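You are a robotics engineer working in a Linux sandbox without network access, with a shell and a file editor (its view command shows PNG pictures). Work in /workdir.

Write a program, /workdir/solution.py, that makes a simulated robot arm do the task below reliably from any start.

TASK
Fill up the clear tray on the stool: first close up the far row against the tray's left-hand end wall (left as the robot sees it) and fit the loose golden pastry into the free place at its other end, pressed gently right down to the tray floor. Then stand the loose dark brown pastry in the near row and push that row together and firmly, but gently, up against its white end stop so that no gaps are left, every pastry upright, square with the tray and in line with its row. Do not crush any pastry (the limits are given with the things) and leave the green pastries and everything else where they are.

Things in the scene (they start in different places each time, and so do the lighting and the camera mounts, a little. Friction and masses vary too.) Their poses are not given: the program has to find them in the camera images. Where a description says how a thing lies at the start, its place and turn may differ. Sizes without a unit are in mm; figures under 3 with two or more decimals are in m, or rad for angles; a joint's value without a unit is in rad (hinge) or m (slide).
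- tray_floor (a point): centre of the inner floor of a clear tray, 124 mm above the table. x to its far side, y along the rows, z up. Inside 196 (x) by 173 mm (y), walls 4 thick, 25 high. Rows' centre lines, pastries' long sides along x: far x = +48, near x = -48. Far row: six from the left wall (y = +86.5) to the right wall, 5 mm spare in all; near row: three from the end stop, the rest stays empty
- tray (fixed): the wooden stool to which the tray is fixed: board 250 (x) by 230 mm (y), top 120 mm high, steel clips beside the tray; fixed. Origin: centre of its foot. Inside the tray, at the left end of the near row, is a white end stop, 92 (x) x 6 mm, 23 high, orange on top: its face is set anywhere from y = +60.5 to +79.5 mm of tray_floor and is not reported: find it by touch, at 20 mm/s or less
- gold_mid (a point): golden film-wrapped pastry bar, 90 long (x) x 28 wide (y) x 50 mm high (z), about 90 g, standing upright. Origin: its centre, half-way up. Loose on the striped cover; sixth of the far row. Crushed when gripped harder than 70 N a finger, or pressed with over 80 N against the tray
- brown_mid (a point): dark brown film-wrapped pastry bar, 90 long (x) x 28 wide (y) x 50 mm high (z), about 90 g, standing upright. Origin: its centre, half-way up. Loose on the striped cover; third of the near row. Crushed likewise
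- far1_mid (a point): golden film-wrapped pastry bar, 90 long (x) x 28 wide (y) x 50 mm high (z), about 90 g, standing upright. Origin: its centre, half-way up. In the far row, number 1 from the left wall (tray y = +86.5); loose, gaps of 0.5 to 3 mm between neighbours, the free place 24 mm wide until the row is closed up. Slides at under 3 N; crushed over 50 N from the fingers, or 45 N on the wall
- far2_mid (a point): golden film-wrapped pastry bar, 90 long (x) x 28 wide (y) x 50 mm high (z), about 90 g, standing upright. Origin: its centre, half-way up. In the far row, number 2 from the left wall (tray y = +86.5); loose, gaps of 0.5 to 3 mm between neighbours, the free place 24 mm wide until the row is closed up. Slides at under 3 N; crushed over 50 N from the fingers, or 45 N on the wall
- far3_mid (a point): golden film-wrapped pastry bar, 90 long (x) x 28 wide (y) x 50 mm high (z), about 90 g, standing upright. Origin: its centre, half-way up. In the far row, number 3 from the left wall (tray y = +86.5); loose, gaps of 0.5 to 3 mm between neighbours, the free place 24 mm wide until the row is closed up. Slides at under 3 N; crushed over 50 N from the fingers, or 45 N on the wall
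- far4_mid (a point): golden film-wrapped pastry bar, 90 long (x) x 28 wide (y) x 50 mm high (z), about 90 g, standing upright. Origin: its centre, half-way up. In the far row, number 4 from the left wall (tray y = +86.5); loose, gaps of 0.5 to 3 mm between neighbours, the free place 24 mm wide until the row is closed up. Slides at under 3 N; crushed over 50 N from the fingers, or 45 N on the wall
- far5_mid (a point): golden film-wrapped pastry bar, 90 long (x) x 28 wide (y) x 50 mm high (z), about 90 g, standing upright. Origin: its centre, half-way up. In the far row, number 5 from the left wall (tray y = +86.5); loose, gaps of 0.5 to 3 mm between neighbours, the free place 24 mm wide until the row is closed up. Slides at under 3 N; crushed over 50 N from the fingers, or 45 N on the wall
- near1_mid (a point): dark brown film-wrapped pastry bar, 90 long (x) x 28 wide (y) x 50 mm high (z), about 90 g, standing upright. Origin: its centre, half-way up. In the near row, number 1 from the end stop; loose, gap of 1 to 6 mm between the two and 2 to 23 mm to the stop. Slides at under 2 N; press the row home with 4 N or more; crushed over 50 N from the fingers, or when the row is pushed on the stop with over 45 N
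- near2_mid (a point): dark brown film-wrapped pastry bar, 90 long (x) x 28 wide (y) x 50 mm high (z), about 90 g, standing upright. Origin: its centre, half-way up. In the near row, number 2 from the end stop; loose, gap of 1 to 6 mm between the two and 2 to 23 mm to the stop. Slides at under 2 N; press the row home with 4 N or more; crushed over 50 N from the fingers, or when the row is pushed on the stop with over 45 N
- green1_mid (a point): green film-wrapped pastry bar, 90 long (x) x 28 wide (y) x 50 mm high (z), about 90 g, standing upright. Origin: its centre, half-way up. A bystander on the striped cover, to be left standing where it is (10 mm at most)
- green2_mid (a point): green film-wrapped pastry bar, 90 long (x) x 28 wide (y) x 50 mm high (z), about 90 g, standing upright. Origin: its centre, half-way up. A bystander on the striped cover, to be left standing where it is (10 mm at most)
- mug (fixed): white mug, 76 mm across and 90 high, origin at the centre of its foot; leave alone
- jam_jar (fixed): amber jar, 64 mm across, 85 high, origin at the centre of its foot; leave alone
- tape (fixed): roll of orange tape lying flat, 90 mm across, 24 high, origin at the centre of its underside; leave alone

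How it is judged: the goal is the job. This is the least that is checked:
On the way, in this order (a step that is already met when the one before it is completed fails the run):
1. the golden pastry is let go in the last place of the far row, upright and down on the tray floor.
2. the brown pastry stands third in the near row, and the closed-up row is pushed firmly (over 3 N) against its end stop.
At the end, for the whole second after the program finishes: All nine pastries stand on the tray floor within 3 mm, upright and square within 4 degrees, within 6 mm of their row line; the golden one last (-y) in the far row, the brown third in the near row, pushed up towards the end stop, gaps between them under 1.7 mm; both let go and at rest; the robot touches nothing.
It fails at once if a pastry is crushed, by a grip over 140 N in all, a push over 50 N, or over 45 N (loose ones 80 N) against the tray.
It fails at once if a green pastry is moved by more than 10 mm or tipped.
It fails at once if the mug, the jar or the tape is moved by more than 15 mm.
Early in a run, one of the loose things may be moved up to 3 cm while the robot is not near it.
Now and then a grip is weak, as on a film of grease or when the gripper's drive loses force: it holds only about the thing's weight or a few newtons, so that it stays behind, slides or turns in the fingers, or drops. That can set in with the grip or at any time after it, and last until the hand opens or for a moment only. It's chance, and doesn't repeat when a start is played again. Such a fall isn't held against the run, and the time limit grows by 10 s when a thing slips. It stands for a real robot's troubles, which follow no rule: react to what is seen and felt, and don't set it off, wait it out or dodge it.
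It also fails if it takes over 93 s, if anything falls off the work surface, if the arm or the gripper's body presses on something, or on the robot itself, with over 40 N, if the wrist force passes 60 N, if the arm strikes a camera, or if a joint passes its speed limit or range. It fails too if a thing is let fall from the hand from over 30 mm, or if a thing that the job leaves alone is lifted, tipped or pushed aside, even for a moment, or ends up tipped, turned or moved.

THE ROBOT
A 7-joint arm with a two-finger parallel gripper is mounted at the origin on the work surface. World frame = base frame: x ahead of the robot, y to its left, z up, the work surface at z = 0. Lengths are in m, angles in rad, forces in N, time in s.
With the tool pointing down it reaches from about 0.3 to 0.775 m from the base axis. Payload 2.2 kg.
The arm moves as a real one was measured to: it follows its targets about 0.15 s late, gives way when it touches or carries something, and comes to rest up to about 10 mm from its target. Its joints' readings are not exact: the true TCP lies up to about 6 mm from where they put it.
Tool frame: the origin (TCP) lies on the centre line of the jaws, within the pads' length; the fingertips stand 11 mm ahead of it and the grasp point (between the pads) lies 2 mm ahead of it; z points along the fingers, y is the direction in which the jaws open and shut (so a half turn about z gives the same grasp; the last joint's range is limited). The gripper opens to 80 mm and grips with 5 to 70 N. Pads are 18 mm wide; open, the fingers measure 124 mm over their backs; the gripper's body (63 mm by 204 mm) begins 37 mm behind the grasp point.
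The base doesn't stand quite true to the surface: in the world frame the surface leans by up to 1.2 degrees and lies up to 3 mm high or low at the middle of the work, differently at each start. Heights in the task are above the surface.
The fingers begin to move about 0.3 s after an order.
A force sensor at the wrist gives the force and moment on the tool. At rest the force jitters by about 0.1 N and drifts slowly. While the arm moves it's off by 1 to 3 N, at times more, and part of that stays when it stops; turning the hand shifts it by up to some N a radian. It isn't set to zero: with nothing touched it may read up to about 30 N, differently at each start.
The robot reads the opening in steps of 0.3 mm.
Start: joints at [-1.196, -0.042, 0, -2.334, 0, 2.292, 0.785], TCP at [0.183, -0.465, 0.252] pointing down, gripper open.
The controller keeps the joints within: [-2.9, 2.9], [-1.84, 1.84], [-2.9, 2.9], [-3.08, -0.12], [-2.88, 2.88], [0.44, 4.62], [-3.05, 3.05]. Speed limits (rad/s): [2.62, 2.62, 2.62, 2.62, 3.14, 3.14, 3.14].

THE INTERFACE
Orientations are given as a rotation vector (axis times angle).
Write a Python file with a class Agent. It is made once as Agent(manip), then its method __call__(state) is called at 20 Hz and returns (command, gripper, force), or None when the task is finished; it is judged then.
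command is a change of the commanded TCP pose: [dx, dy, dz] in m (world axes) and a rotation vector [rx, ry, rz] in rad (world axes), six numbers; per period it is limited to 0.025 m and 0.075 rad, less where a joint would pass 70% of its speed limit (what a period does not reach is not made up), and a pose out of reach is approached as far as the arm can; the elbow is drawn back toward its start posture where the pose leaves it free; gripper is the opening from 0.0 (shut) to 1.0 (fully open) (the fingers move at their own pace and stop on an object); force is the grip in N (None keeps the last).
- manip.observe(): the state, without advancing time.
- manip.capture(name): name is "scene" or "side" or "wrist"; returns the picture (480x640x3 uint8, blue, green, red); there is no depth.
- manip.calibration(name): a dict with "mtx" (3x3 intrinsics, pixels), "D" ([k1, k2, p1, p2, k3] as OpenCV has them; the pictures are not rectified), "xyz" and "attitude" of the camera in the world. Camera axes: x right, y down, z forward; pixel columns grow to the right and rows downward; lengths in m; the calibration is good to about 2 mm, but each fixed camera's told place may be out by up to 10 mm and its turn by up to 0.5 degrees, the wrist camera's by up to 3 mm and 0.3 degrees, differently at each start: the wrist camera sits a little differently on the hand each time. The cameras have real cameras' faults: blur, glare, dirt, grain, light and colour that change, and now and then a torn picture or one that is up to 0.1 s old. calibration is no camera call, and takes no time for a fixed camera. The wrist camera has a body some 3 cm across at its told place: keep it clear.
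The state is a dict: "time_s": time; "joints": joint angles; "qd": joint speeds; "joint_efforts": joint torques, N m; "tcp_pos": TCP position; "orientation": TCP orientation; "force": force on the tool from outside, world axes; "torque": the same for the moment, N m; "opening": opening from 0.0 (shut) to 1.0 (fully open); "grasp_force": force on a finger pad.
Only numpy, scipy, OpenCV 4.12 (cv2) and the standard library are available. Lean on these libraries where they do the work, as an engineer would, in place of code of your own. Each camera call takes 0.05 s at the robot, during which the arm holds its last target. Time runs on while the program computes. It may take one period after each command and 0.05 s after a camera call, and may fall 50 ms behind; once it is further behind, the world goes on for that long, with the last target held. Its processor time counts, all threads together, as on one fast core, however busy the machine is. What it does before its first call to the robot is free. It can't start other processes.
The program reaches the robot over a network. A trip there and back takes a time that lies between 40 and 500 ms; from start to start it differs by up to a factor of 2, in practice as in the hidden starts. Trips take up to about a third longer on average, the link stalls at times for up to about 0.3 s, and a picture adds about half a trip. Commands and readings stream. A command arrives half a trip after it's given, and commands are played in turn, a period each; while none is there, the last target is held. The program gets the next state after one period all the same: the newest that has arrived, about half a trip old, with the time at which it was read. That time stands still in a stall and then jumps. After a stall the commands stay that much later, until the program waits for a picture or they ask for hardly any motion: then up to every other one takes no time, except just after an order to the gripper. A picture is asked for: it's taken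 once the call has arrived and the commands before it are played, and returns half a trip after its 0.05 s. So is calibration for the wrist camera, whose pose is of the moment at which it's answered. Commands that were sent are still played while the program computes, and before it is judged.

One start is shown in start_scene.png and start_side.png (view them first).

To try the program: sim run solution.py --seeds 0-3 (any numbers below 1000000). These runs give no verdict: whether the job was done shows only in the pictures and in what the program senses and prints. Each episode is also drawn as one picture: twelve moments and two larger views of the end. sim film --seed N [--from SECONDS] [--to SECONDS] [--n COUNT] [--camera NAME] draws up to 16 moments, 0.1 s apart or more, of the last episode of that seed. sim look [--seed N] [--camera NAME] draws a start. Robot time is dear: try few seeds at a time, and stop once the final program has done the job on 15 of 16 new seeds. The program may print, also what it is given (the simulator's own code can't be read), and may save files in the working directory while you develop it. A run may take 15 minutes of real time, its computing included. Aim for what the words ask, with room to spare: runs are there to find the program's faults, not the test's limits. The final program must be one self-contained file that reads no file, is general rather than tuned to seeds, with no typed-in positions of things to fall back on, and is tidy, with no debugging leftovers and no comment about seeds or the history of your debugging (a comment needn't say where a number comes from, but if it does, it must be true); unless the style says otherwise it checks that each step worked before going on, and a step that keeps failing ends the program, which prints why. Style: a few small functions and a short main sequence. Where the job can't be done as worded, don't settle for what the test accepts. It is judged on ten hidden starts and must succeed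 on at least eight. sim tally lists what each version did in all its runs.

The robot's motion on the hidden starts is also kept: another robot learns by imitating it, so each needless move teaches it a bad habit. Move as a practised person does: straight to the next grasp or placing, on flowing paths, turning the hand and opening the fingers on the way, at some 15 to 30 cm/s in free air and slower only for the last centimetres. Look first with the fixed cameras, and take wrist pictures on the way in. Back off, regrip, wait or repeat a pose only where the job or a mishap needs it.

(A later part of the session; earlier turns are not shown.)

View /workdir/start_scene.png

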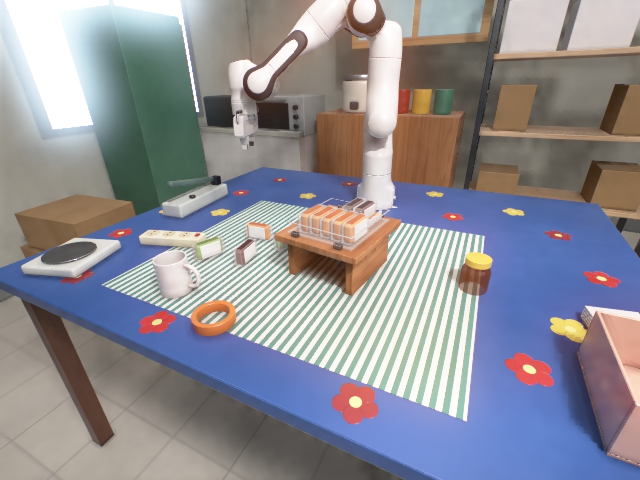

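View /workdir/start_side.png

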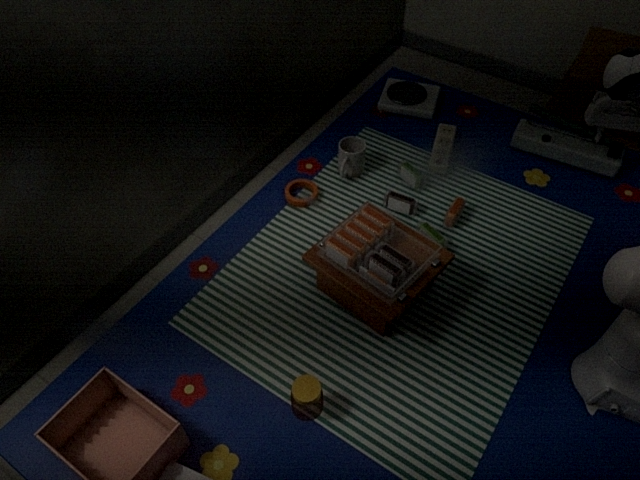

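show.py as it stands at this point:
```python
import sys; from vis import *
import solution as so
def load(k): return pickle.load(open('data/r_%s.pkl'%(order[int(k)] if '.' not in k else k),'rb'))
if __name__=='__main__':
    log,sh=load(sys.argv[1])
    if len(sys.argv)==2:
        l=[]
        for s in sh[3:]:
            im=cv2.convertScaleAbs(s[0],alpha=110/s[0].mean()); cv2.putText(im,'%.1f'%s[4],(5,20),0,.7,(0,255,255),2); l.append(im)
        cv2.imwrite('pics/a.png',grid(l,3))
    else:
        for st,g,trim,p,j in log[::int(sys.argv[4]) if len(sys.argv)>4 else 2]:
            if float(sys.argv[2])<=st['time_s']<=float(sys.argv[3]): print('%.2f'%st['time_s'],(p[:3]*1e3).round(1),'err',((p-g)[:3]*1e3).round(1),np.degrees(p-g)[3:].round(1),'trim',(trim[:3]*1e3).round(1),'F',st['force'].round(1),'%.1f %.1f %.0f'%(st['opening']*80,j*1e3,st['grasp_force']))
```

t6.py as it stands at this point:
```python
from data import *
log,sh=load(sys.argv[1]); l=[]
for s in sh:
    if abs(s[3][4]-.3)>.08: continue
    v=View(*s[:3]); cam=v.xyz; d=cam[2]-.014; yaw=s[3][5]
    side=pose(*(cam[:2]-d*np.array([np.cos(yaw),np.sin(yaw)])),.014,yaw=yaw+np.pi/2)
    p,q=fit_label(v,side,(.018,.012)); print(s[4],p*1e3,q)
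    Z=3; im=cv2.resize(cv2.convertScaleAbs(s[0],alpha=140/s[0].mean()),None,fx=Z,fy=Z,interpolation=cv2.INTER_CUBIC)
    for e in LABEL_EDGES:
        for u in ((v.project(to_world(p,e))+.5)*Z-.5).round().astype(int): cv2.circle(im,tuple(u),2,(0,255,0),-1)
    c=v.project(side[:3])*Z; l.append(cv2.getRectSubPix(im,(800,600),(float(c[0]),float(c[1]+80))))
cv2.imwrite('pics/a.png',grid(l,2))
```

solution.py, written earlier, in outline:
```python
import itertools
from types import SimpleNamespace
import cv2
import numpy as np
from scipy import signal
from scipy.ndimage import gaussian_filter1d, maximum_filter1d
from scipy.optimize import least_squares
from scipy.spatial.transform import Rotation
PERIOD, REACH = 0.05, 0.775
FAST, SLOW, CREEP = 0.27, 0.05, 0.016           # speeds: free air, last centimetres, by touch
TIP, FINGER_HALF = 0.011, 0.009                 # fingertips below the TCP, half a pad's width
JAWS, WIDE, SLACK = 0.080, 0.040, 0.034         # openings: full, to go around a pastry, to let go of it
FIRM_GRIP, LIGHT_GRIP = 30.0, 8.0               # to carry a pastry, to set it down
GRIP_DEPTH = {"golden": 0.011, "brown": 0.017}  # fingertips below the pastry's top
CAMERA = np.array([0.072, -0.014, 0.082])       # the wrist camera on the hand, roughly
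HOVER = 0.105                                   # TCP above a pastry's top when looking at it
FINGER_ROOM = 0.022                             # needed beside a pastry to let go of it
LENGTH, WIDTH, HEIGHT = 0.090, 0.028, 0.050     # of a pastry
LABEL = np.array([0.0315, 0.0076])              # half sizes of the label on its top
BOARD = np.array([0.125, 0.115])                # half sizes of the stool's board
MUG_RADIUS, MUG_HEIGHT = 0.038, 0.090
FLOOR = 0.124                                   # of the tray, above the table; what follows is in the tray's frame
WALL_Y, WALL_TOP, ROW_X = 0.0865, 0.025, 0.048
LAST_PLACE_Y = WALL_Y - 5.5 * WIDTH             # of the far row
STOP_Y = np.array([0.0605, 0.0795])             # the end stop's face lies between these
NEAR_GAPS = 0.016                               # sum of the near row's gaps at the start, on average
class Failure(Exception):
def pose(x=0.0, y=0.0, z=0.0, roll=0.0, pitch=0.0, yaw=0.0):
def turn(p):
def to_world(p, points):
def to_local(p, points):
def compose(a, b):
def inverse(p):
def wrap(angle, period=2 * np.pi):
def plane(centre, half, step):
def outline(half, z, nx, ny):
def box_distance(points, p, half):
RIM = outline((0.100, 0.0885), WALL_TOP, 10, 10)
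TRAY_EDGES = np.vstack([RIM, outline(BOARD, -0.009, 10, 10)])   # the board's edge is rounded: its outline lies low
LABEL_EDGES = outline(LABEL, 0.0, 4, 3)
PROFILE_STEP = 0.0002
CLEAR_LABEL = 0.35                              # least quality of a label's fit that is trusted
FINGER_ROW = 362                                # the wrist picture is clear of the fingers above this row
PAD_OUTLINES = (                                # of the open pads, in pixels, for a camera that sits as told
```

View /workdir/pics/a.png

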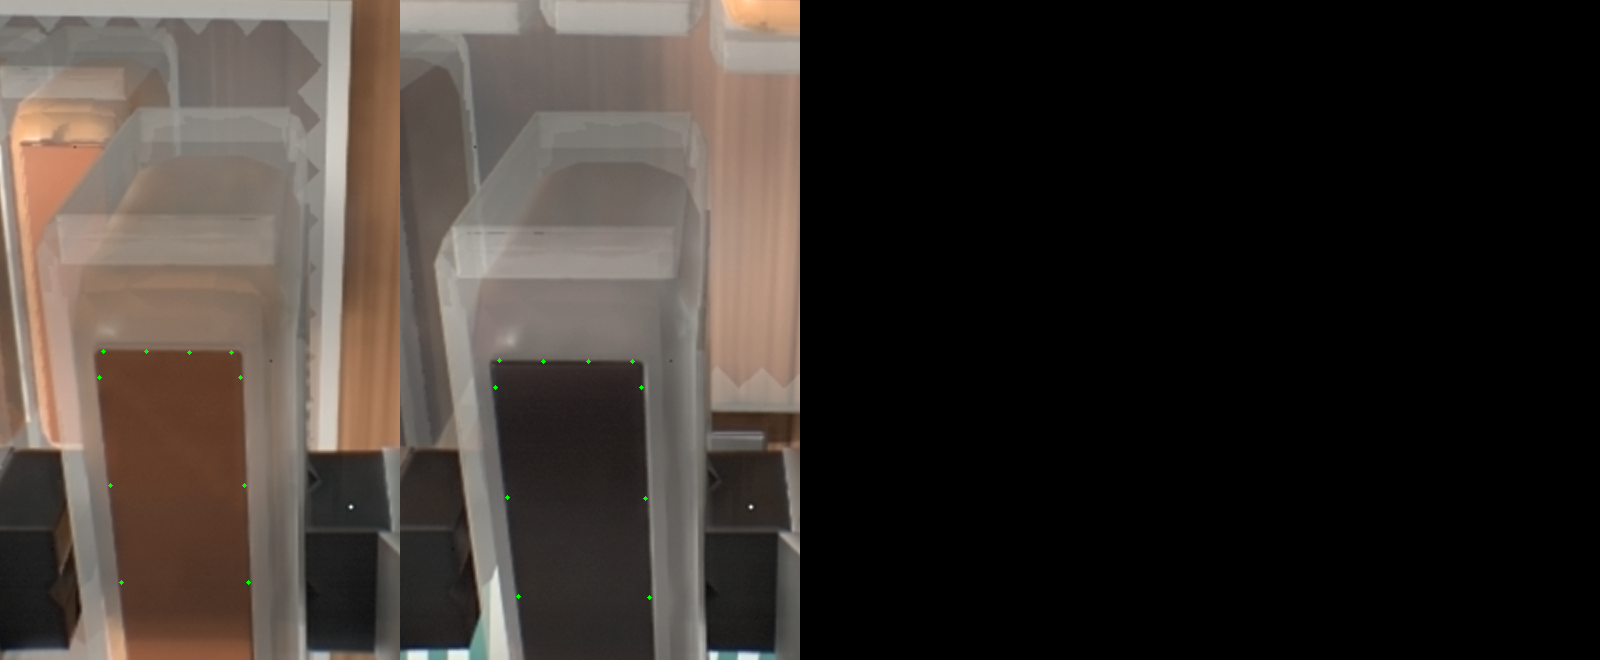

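```bash
cd /workdir && cat > t6.py <<'E'
from show import *; from solution import *
np.set_printoptions(precision=3,suppress=True,linewidth=170)
log,sh=load('1.2299_487'); V=[View(*s[:3]) for s in sh]
t0=find_stool(V[:2]); tray,q=fit_tray(V[4],t0)
sc=SimpleNamespace(tray=tray,pastries=[],slipped=set(),mug=find_mug(V[3],(0.6,-0.23),(.28,.26)))
note_pastries(sc,V[3],(.53,-.23),(.25,.27),'golden','brown'); print(sc.mug,sc.pastries)
out=[]
for k in (3,5,6):
    if k>3: note_pastries(sc,V[k],dict(sc.pastries)['golden'],(.11,.11),'golden'); print(sc.pastries, fit_label(V[k],dict(sc.pastries)['golden']))
    im=cv2.convertScaleAbs(sh[k][0],alpha=130/sh[k][0].mean())
    for n,p in sc.pastries:
        for e in outline((.045,.014),0,1,1): a,b=V[k].project(to_world(p,e)).astype(int); cv2.line(im,tuple(a),tuple(b),(0,0,255))
    out.append(im)
cv2.imwrite('pics/a.png',grid(out,3))
E
python3 t6.py; ls -lt data | head -70
```

View /workdir/pics/a.png

```text
[ 0.741 -0.248  0.09   0.     0.     0.   ] [('golden', array([ 0.523, -0.163,  0.05 ,  0.   ,  0.   ,  0.524])), ('green', array([ 0.523, -0.263,  0.05 ,  0.   ,  0.   ,  0.131])), ('green', array([ 0.465, -0.148,  0.05 ,  0.   ,  0.   ,  0.131])), ('brown', array([ 0.503, -0.068,  0.05 ,  0.   ,  0.   , -0.785]))]
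[('golden', array([ 0.523, -0.152,  0.05 ,  0.   ,  0.   ,  0.524])), ('green', array([ 0.523, -0.263,  0.05 ,  0.   ,  0.   ,  0.131])), ('green', array([ 0.465, -0.148,  0.05 ,  0.   ,  0.   ,  0.131])), ('brown', array([ 0.503, -0.068,  0.05 ,  0.   ,  0.   , -0.785]))] (array([ 0.519, -0.155,  0.04 , -0.   ,  0.   ,  0.579]), np.float64(0.44511832509722027))
[('golden', array([ 0.523, -0.152,  0.05 ,  0.   ,  0.   ,  0.524])), ('green', array([ 0.548, -0.253,  0.05 ,  0.   ,  0.   ,  1.44 ])), ('green', array([ 0.465, -0.148,  0.05 ,  0.   ,  0.   ,  0.131])), ('brown', array([ 0.503, -0.068,  0.05 ,  0.   ,  0.   , -0.785]))] (array([ 0.52 , -0.155,  0.041, -0.   , -0.   ,  0.58 ]), np.float64(0.4269719123840332))
total 526032
-rw-r--r-- 1 agent agent 10823016 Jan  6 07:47 r_1.2154_454.pkl
-rw-r--r-- 1 agent agent  8621280 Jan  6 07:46 r_1.2299_487.pkl
-rw-r--r-- 1 agent agent 16686423 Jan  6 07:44 r_1.2343_524.pkl
-rw-r--r-- 1 agent agent 15716739 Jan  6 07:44 r_1.2459_518.pkl
-rw-r--r-- 1 agent agent 12749076 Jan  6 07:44 r_1.2397_628.pkl
-rw-r--r-- 1 agent agent 15728352 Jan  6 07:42 r_1.2443_620.pkl
-rw-r--r-- 1 agent agent  9583530 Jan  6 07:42 r_1.2152_611.pkl
-rw-r--r-- 1 agent agent 11759430 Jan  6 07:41 r_1.2277_697.pkl
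-rw-r--r-- 1 agent agent 11833959 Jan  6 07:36 r_1.2308_701.pkl
-rw-r--r-- 1 agent agent  9831729 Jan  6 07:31 r_1.2308.pkl
-rw-r--r-- 1 agent agent  9786199 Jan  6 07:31 r_1.2152.pkl
-rw-r--r-- 1 agent agent  9803956 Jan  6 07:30 r_1.2397.pkl
-rw-r--r-- 1 agent agent  9790078 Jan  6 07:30 r_1.2459.pkl
-rw-r--r-- 1 agent agent  9799338 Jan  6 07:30 r_1.2343.pkl
-rw-r--r-- 1 agent agent  9825557 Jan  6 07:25 r_1.2443.pkl
-rw-r--r-- 1 agent agent 11733999 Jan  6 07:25 r_1.2217.pkl
-rw-r--r-- 1 agent agent  9824778 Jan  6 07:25 r_1.2042.pkl
-rw-r--r-- 1 agent agent  9815534 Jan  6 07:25 r_1.2311.pkl
-rw-r--r-- 1 agent agent  9822445 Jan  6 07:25 r_1.2277.pkl
-rw-r--r-- 1 agent agent 40572423 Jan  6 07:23 cases.pkl
-rw-r--r-- 1 agent agent  9780830 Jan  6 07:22 r_1.2445.pkl
-rw-r--r-- 1 agent agent 12702254 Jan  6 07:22 r_1.2051.pkl
-rw-r--r-- 1 agent agent  9807044 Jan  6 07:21 r_1.2250.pkl
-rw-r--r-- 1 agent agent  9796242 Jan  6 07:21 r_1.2499.pkl
-rw-r--r-- 1 agent agent  9833263 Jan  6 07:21 r_1.2421.pkl
-rw-r--r-- 1 agent agent 10822083 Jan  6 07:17 r_1.2110.pkl
-rw-r--r-- 1 agent agent 10872850 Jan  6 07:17 r_1.2461.pkl
-rw-r--r-- 1 agent agent  9927338 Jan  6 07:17 r_1.2265.pkl
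-rw-r--r-- 1 agent agent  9813992 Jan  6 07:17 r_1.2559.pkl
-rw-r--r-- 1 agent agent  9803165 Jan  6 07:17 r_1.2170.pkl
-rw-r--r-- 1 agent agent 10827480 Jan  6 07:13 r_1.2167.pkl
-rw-r--r-- 1 agent agent  9847149 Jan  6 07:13 r_1.2298.pkl
-rw-r--r-- 1 agent agent  9838664 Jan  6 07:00 r_1.2179.pkl
-rw-r--r-- 1 agent agent   885769 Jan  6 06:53 id.pkl
-rw-r--r-- 1 agent agent  5647223 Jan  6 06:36 p3_1.2265.pkl
-rw-r--r-- 1 agent agent  5652557 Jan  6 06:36 p3_1.2565.pkl
-rw-r--r-- 1 agent agent  5644175 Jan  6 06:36 p3_1.2402.pkl
-rw-r--r-- 1 agent agent  5638079 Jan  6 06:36 p3_1.2391.pkl
-rw-r--r-- 1 agent agent  5641127 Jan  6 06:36 p3_1.2065.pkl
-rw-r--r-- 1 agent agent  5642651 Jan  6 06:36 p3_1.2167.pkl
-rw-r--r-- 1 agent agent  5638079 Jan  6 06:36 p3_1.2080.pkl
-rw-r--r-- 1 agent agent  5641127 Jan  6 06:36 p3_1.2170.pkl
-rw-r--r-- 1 agent agent  3690170 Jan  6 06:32 p2_1.2319.pkl
-rw-r--r-- 1 agent agent  3690170 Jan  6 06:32 p2_1.2230.pkl
-rw-r--r-- 1 agent agent  3690170 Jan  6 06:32 p2_1.2265.pkl
-rw-r--r-- 1 agent agent  3690170 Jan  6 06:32 p2_1.2402.pkl
-rw-r--r-- 1 agent agent  3690170 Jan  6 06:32 p2_1.2227.pkl
-rw-r--r-- 1 agent agent  3690170 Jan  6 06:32 p2_1.2305.pkl
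-rw-r--r-- 1 agent agent  3690170 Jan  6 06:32 p2_1.2167.pkl
-rw-r--r-- 1 agent agent  3690170 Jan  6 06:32 p2_1.2446.pkl
-rw-r--r-- 1 agent agent  3690170 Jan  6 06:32 p2_1.2309.pkl
-rw-r--r-- 1 agent agent  3690170 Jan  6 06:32 p2_1.2456.pkl
-rw-r--r-- 1 agent agent  3690170 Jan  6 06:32 p2_1.2170.pkl
-rw-r--r-- 1 agent agent  3690170 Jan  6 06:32 p2_1.2080.pkl
-rw-r--r-- 1 agent agent  3690170 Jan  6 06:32 p2_1.2274.pkl
-rw-r--r-- 1 agent agent  3690170 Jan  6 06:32 p2_1.2065.pkl
-rw-r--r-- 1 agent agent  3690170 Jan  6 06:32 p2_1.2565.pkl
-rw-r--r-- 1 agent agent  3690170 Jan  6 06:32 p2_1.2291.pkl
-rw-r--r-- 1 agent agent  3690170 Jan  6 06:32 p2_1.2273.pkl
-rw-r--r-- 1 agent agent  3690170 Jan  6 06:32 p2_1.2391.pkl
-rw-r--r-- 1 agent agent  3690170 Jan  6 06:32 p2_1.2262.pkl
-rw-r--r-- 1 agent agent  3690170 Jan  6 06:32 p2_1.2266.pkl
-rw-r--r-- 1 agent agent  8467788 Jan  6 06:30 p1_1.2298.pkl
-rw-r--r-- 1 agent agent  8467788 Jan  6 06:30 p1_1.2340.pkl
-rw-r--r-- 1 agent agent  8467788 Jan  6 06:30 p1_1.2179.pkl
-rw-r--r-- 1 agent agent  5531631 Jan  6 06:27 p0_0_1000.pkl
```

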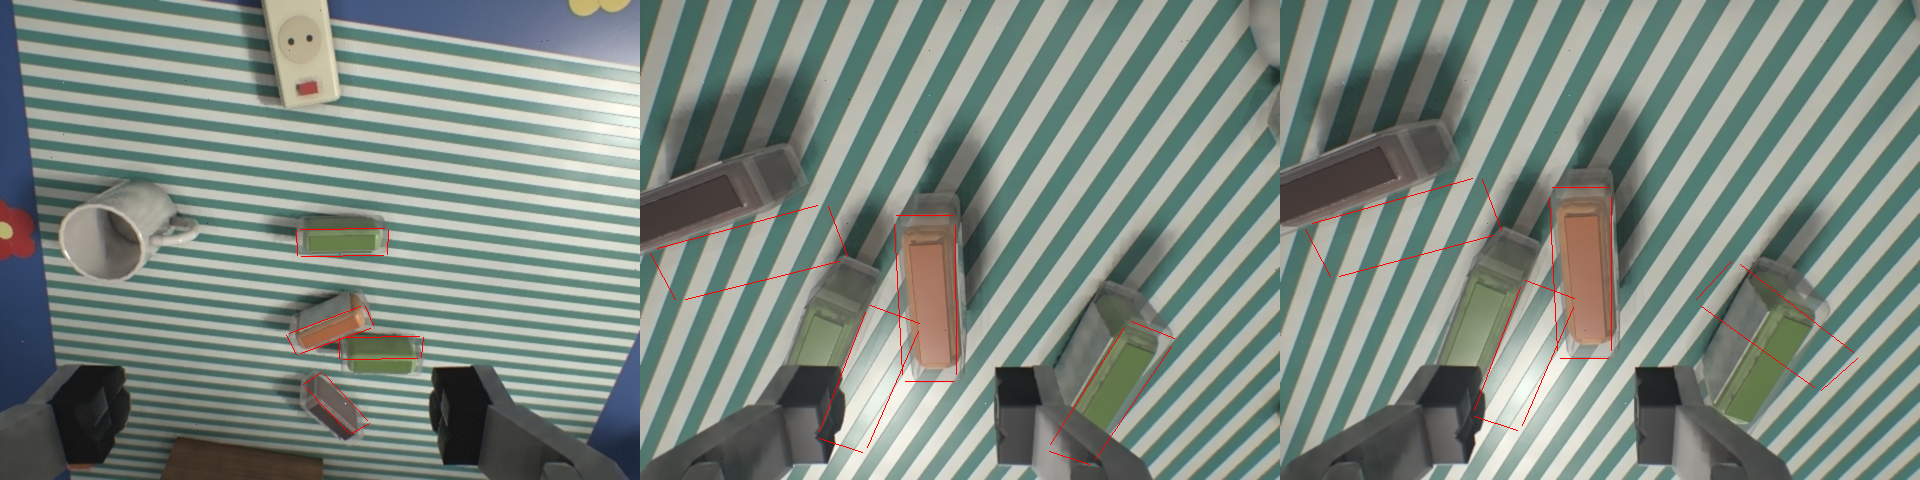

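```bash
cd /workdir && cat >> t6.py <<'E'
print(tray)
for st,g,trim,p,j in log:
    if abs(st['time_s']-14.2)<.03 or abs(st['time_s']-17.1)<.03: print(g,p,st['torque'])
    if abs(st['time_s']-13.1)<.03: print(st['torque'])
out=[]
for k in range(5,len(V)):
    p,q=fit_label(V[k],dict(sc.pastries)['golden']); print(p,q,sh[k][3])
    Z=3; v=V[k]; c=v.project(p[:3]).astype(int)
    im=cv2.convertScaleAbs(sh[k][0],alpha=150/sh[k][0].mean()); im=cv2.resize(im,None,fx=Z,fy=Z,interpolation=cv2.INTER_CUBIC)
    for e in LABEL_EDGES:
        for u in ((v.project(to_world(p,e))+.5)*Z-.5).round().astype(int): cv2.circle(im,tuple(u),1,(0,255,0),-1)
    out.append(cv2.getRectSubPix(im,(400,700),(float(c[0]*Z),float(c[1]*Z))))
cv2.imwrite('pics/a.png',grid(out,4))
E
python3 t6.py | tail -12
```

View /workdir/pics/a.png

```text
[ 0.741 -0.248  0.09   0.     0.     0.   ] [('golden', array([ 0.523, -0.163,  0.05 ,  0.   ,  0.   ,  0.524])), ('green', array([ 0.523, -0.263,  0.05 ,  0.   ,  0.   ,  0.131])), ('green', array([ 0.465, -0.148,  0.05 ,  0.   ,  0.   ,  0.131])), ('brown', array([ 0.503, -0.068,  0.05 ,  0.   ,  0.   , -0.785]))]
[('golden', array([ 0.523, -0.152,  0.05 ,  0.   ,  0.   ,  0.524])), ('green', array([ 0.523, -0.263,  0.05 ,  0.   ,  0.   ,  0.131])), ('green', array([ 0.465, -0.148,  0.05 ,  0.   ,  0.   ,  0.131])), ('brown', array([ 0.503, -0.068,  0.05 ,  0.   ,  0.   , -0.785]))] (array([ 0.519, -0.155,  0.04 , -0.   ,  0.   ,  0.579]), np.float64(0.44511832509722027))
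[('golden', array([ 0.523, -0.152,  0.05 ,  0.   ,  0.   ,  0.524])), ('green', array([ 0.548, -0.253,  0.05 ,  0.   ,  0.   ,  1.44 ])), ('green', array([ 0.465, -0.148,  0.05 ,  0.   ,  0.   ,  0.131])), ('brown', array([ 0.503, -0.068,  0.05 ,  0.   ,  0.   , -0.785]))] (array([ 0.52 , -0.155,  0.041, -0.   , -0.   ,  0.58 ]), np.float64(0.4269719123840332))
[ 0.611  0.167  0.128 -0.008 -0.006 -0.073]
[-0.426 -0.135 -0.001]
[ 0.529 -0.149  0.067 -0.     0.     0.579] [ 0.531 -0.147  0.067 -0.009 -0.005  0.579] [-0.294  0.097 -0.008]
[ 0.53  -0.148  0.067 -0.    -0.     0.58 ] [ 0.532 -0.148  0.067 -0.01  -0.01   0.588] [-0.353  0.186 -0.004]
[ 0.53  -0.148  0.067 -0.    -0.     0.58 ] [ 0.532 -0.148  0.067 -0.011 -0.01   0.588] [-0.326  0.202 -0.004]
[ 0.519 -0.155  0.04  -0.     0.     0.579] 0.44511832509722027 [ 0.546 -0.146  0.155  0.    -0.007  0.532]
[ 0.52  -0.155  0.041 -0.    -0.     0.58 ] 0.4269719123840332 [ 0.533 -0.146  0.158  0.006  0.003  0.521]
[ 0.52  -0.155  0.039 -0.    -0.     0.577] 0.4311262198856899 [ 0.533 -0.146  0.155  0.005  0.007  0.51 ]
[ 0.521 -0.155  0.042 -0.    -0.     0.581] 0.42814527239118305 [ 0.532 -0.146  0.155  0.005  0.009  0.508]
```

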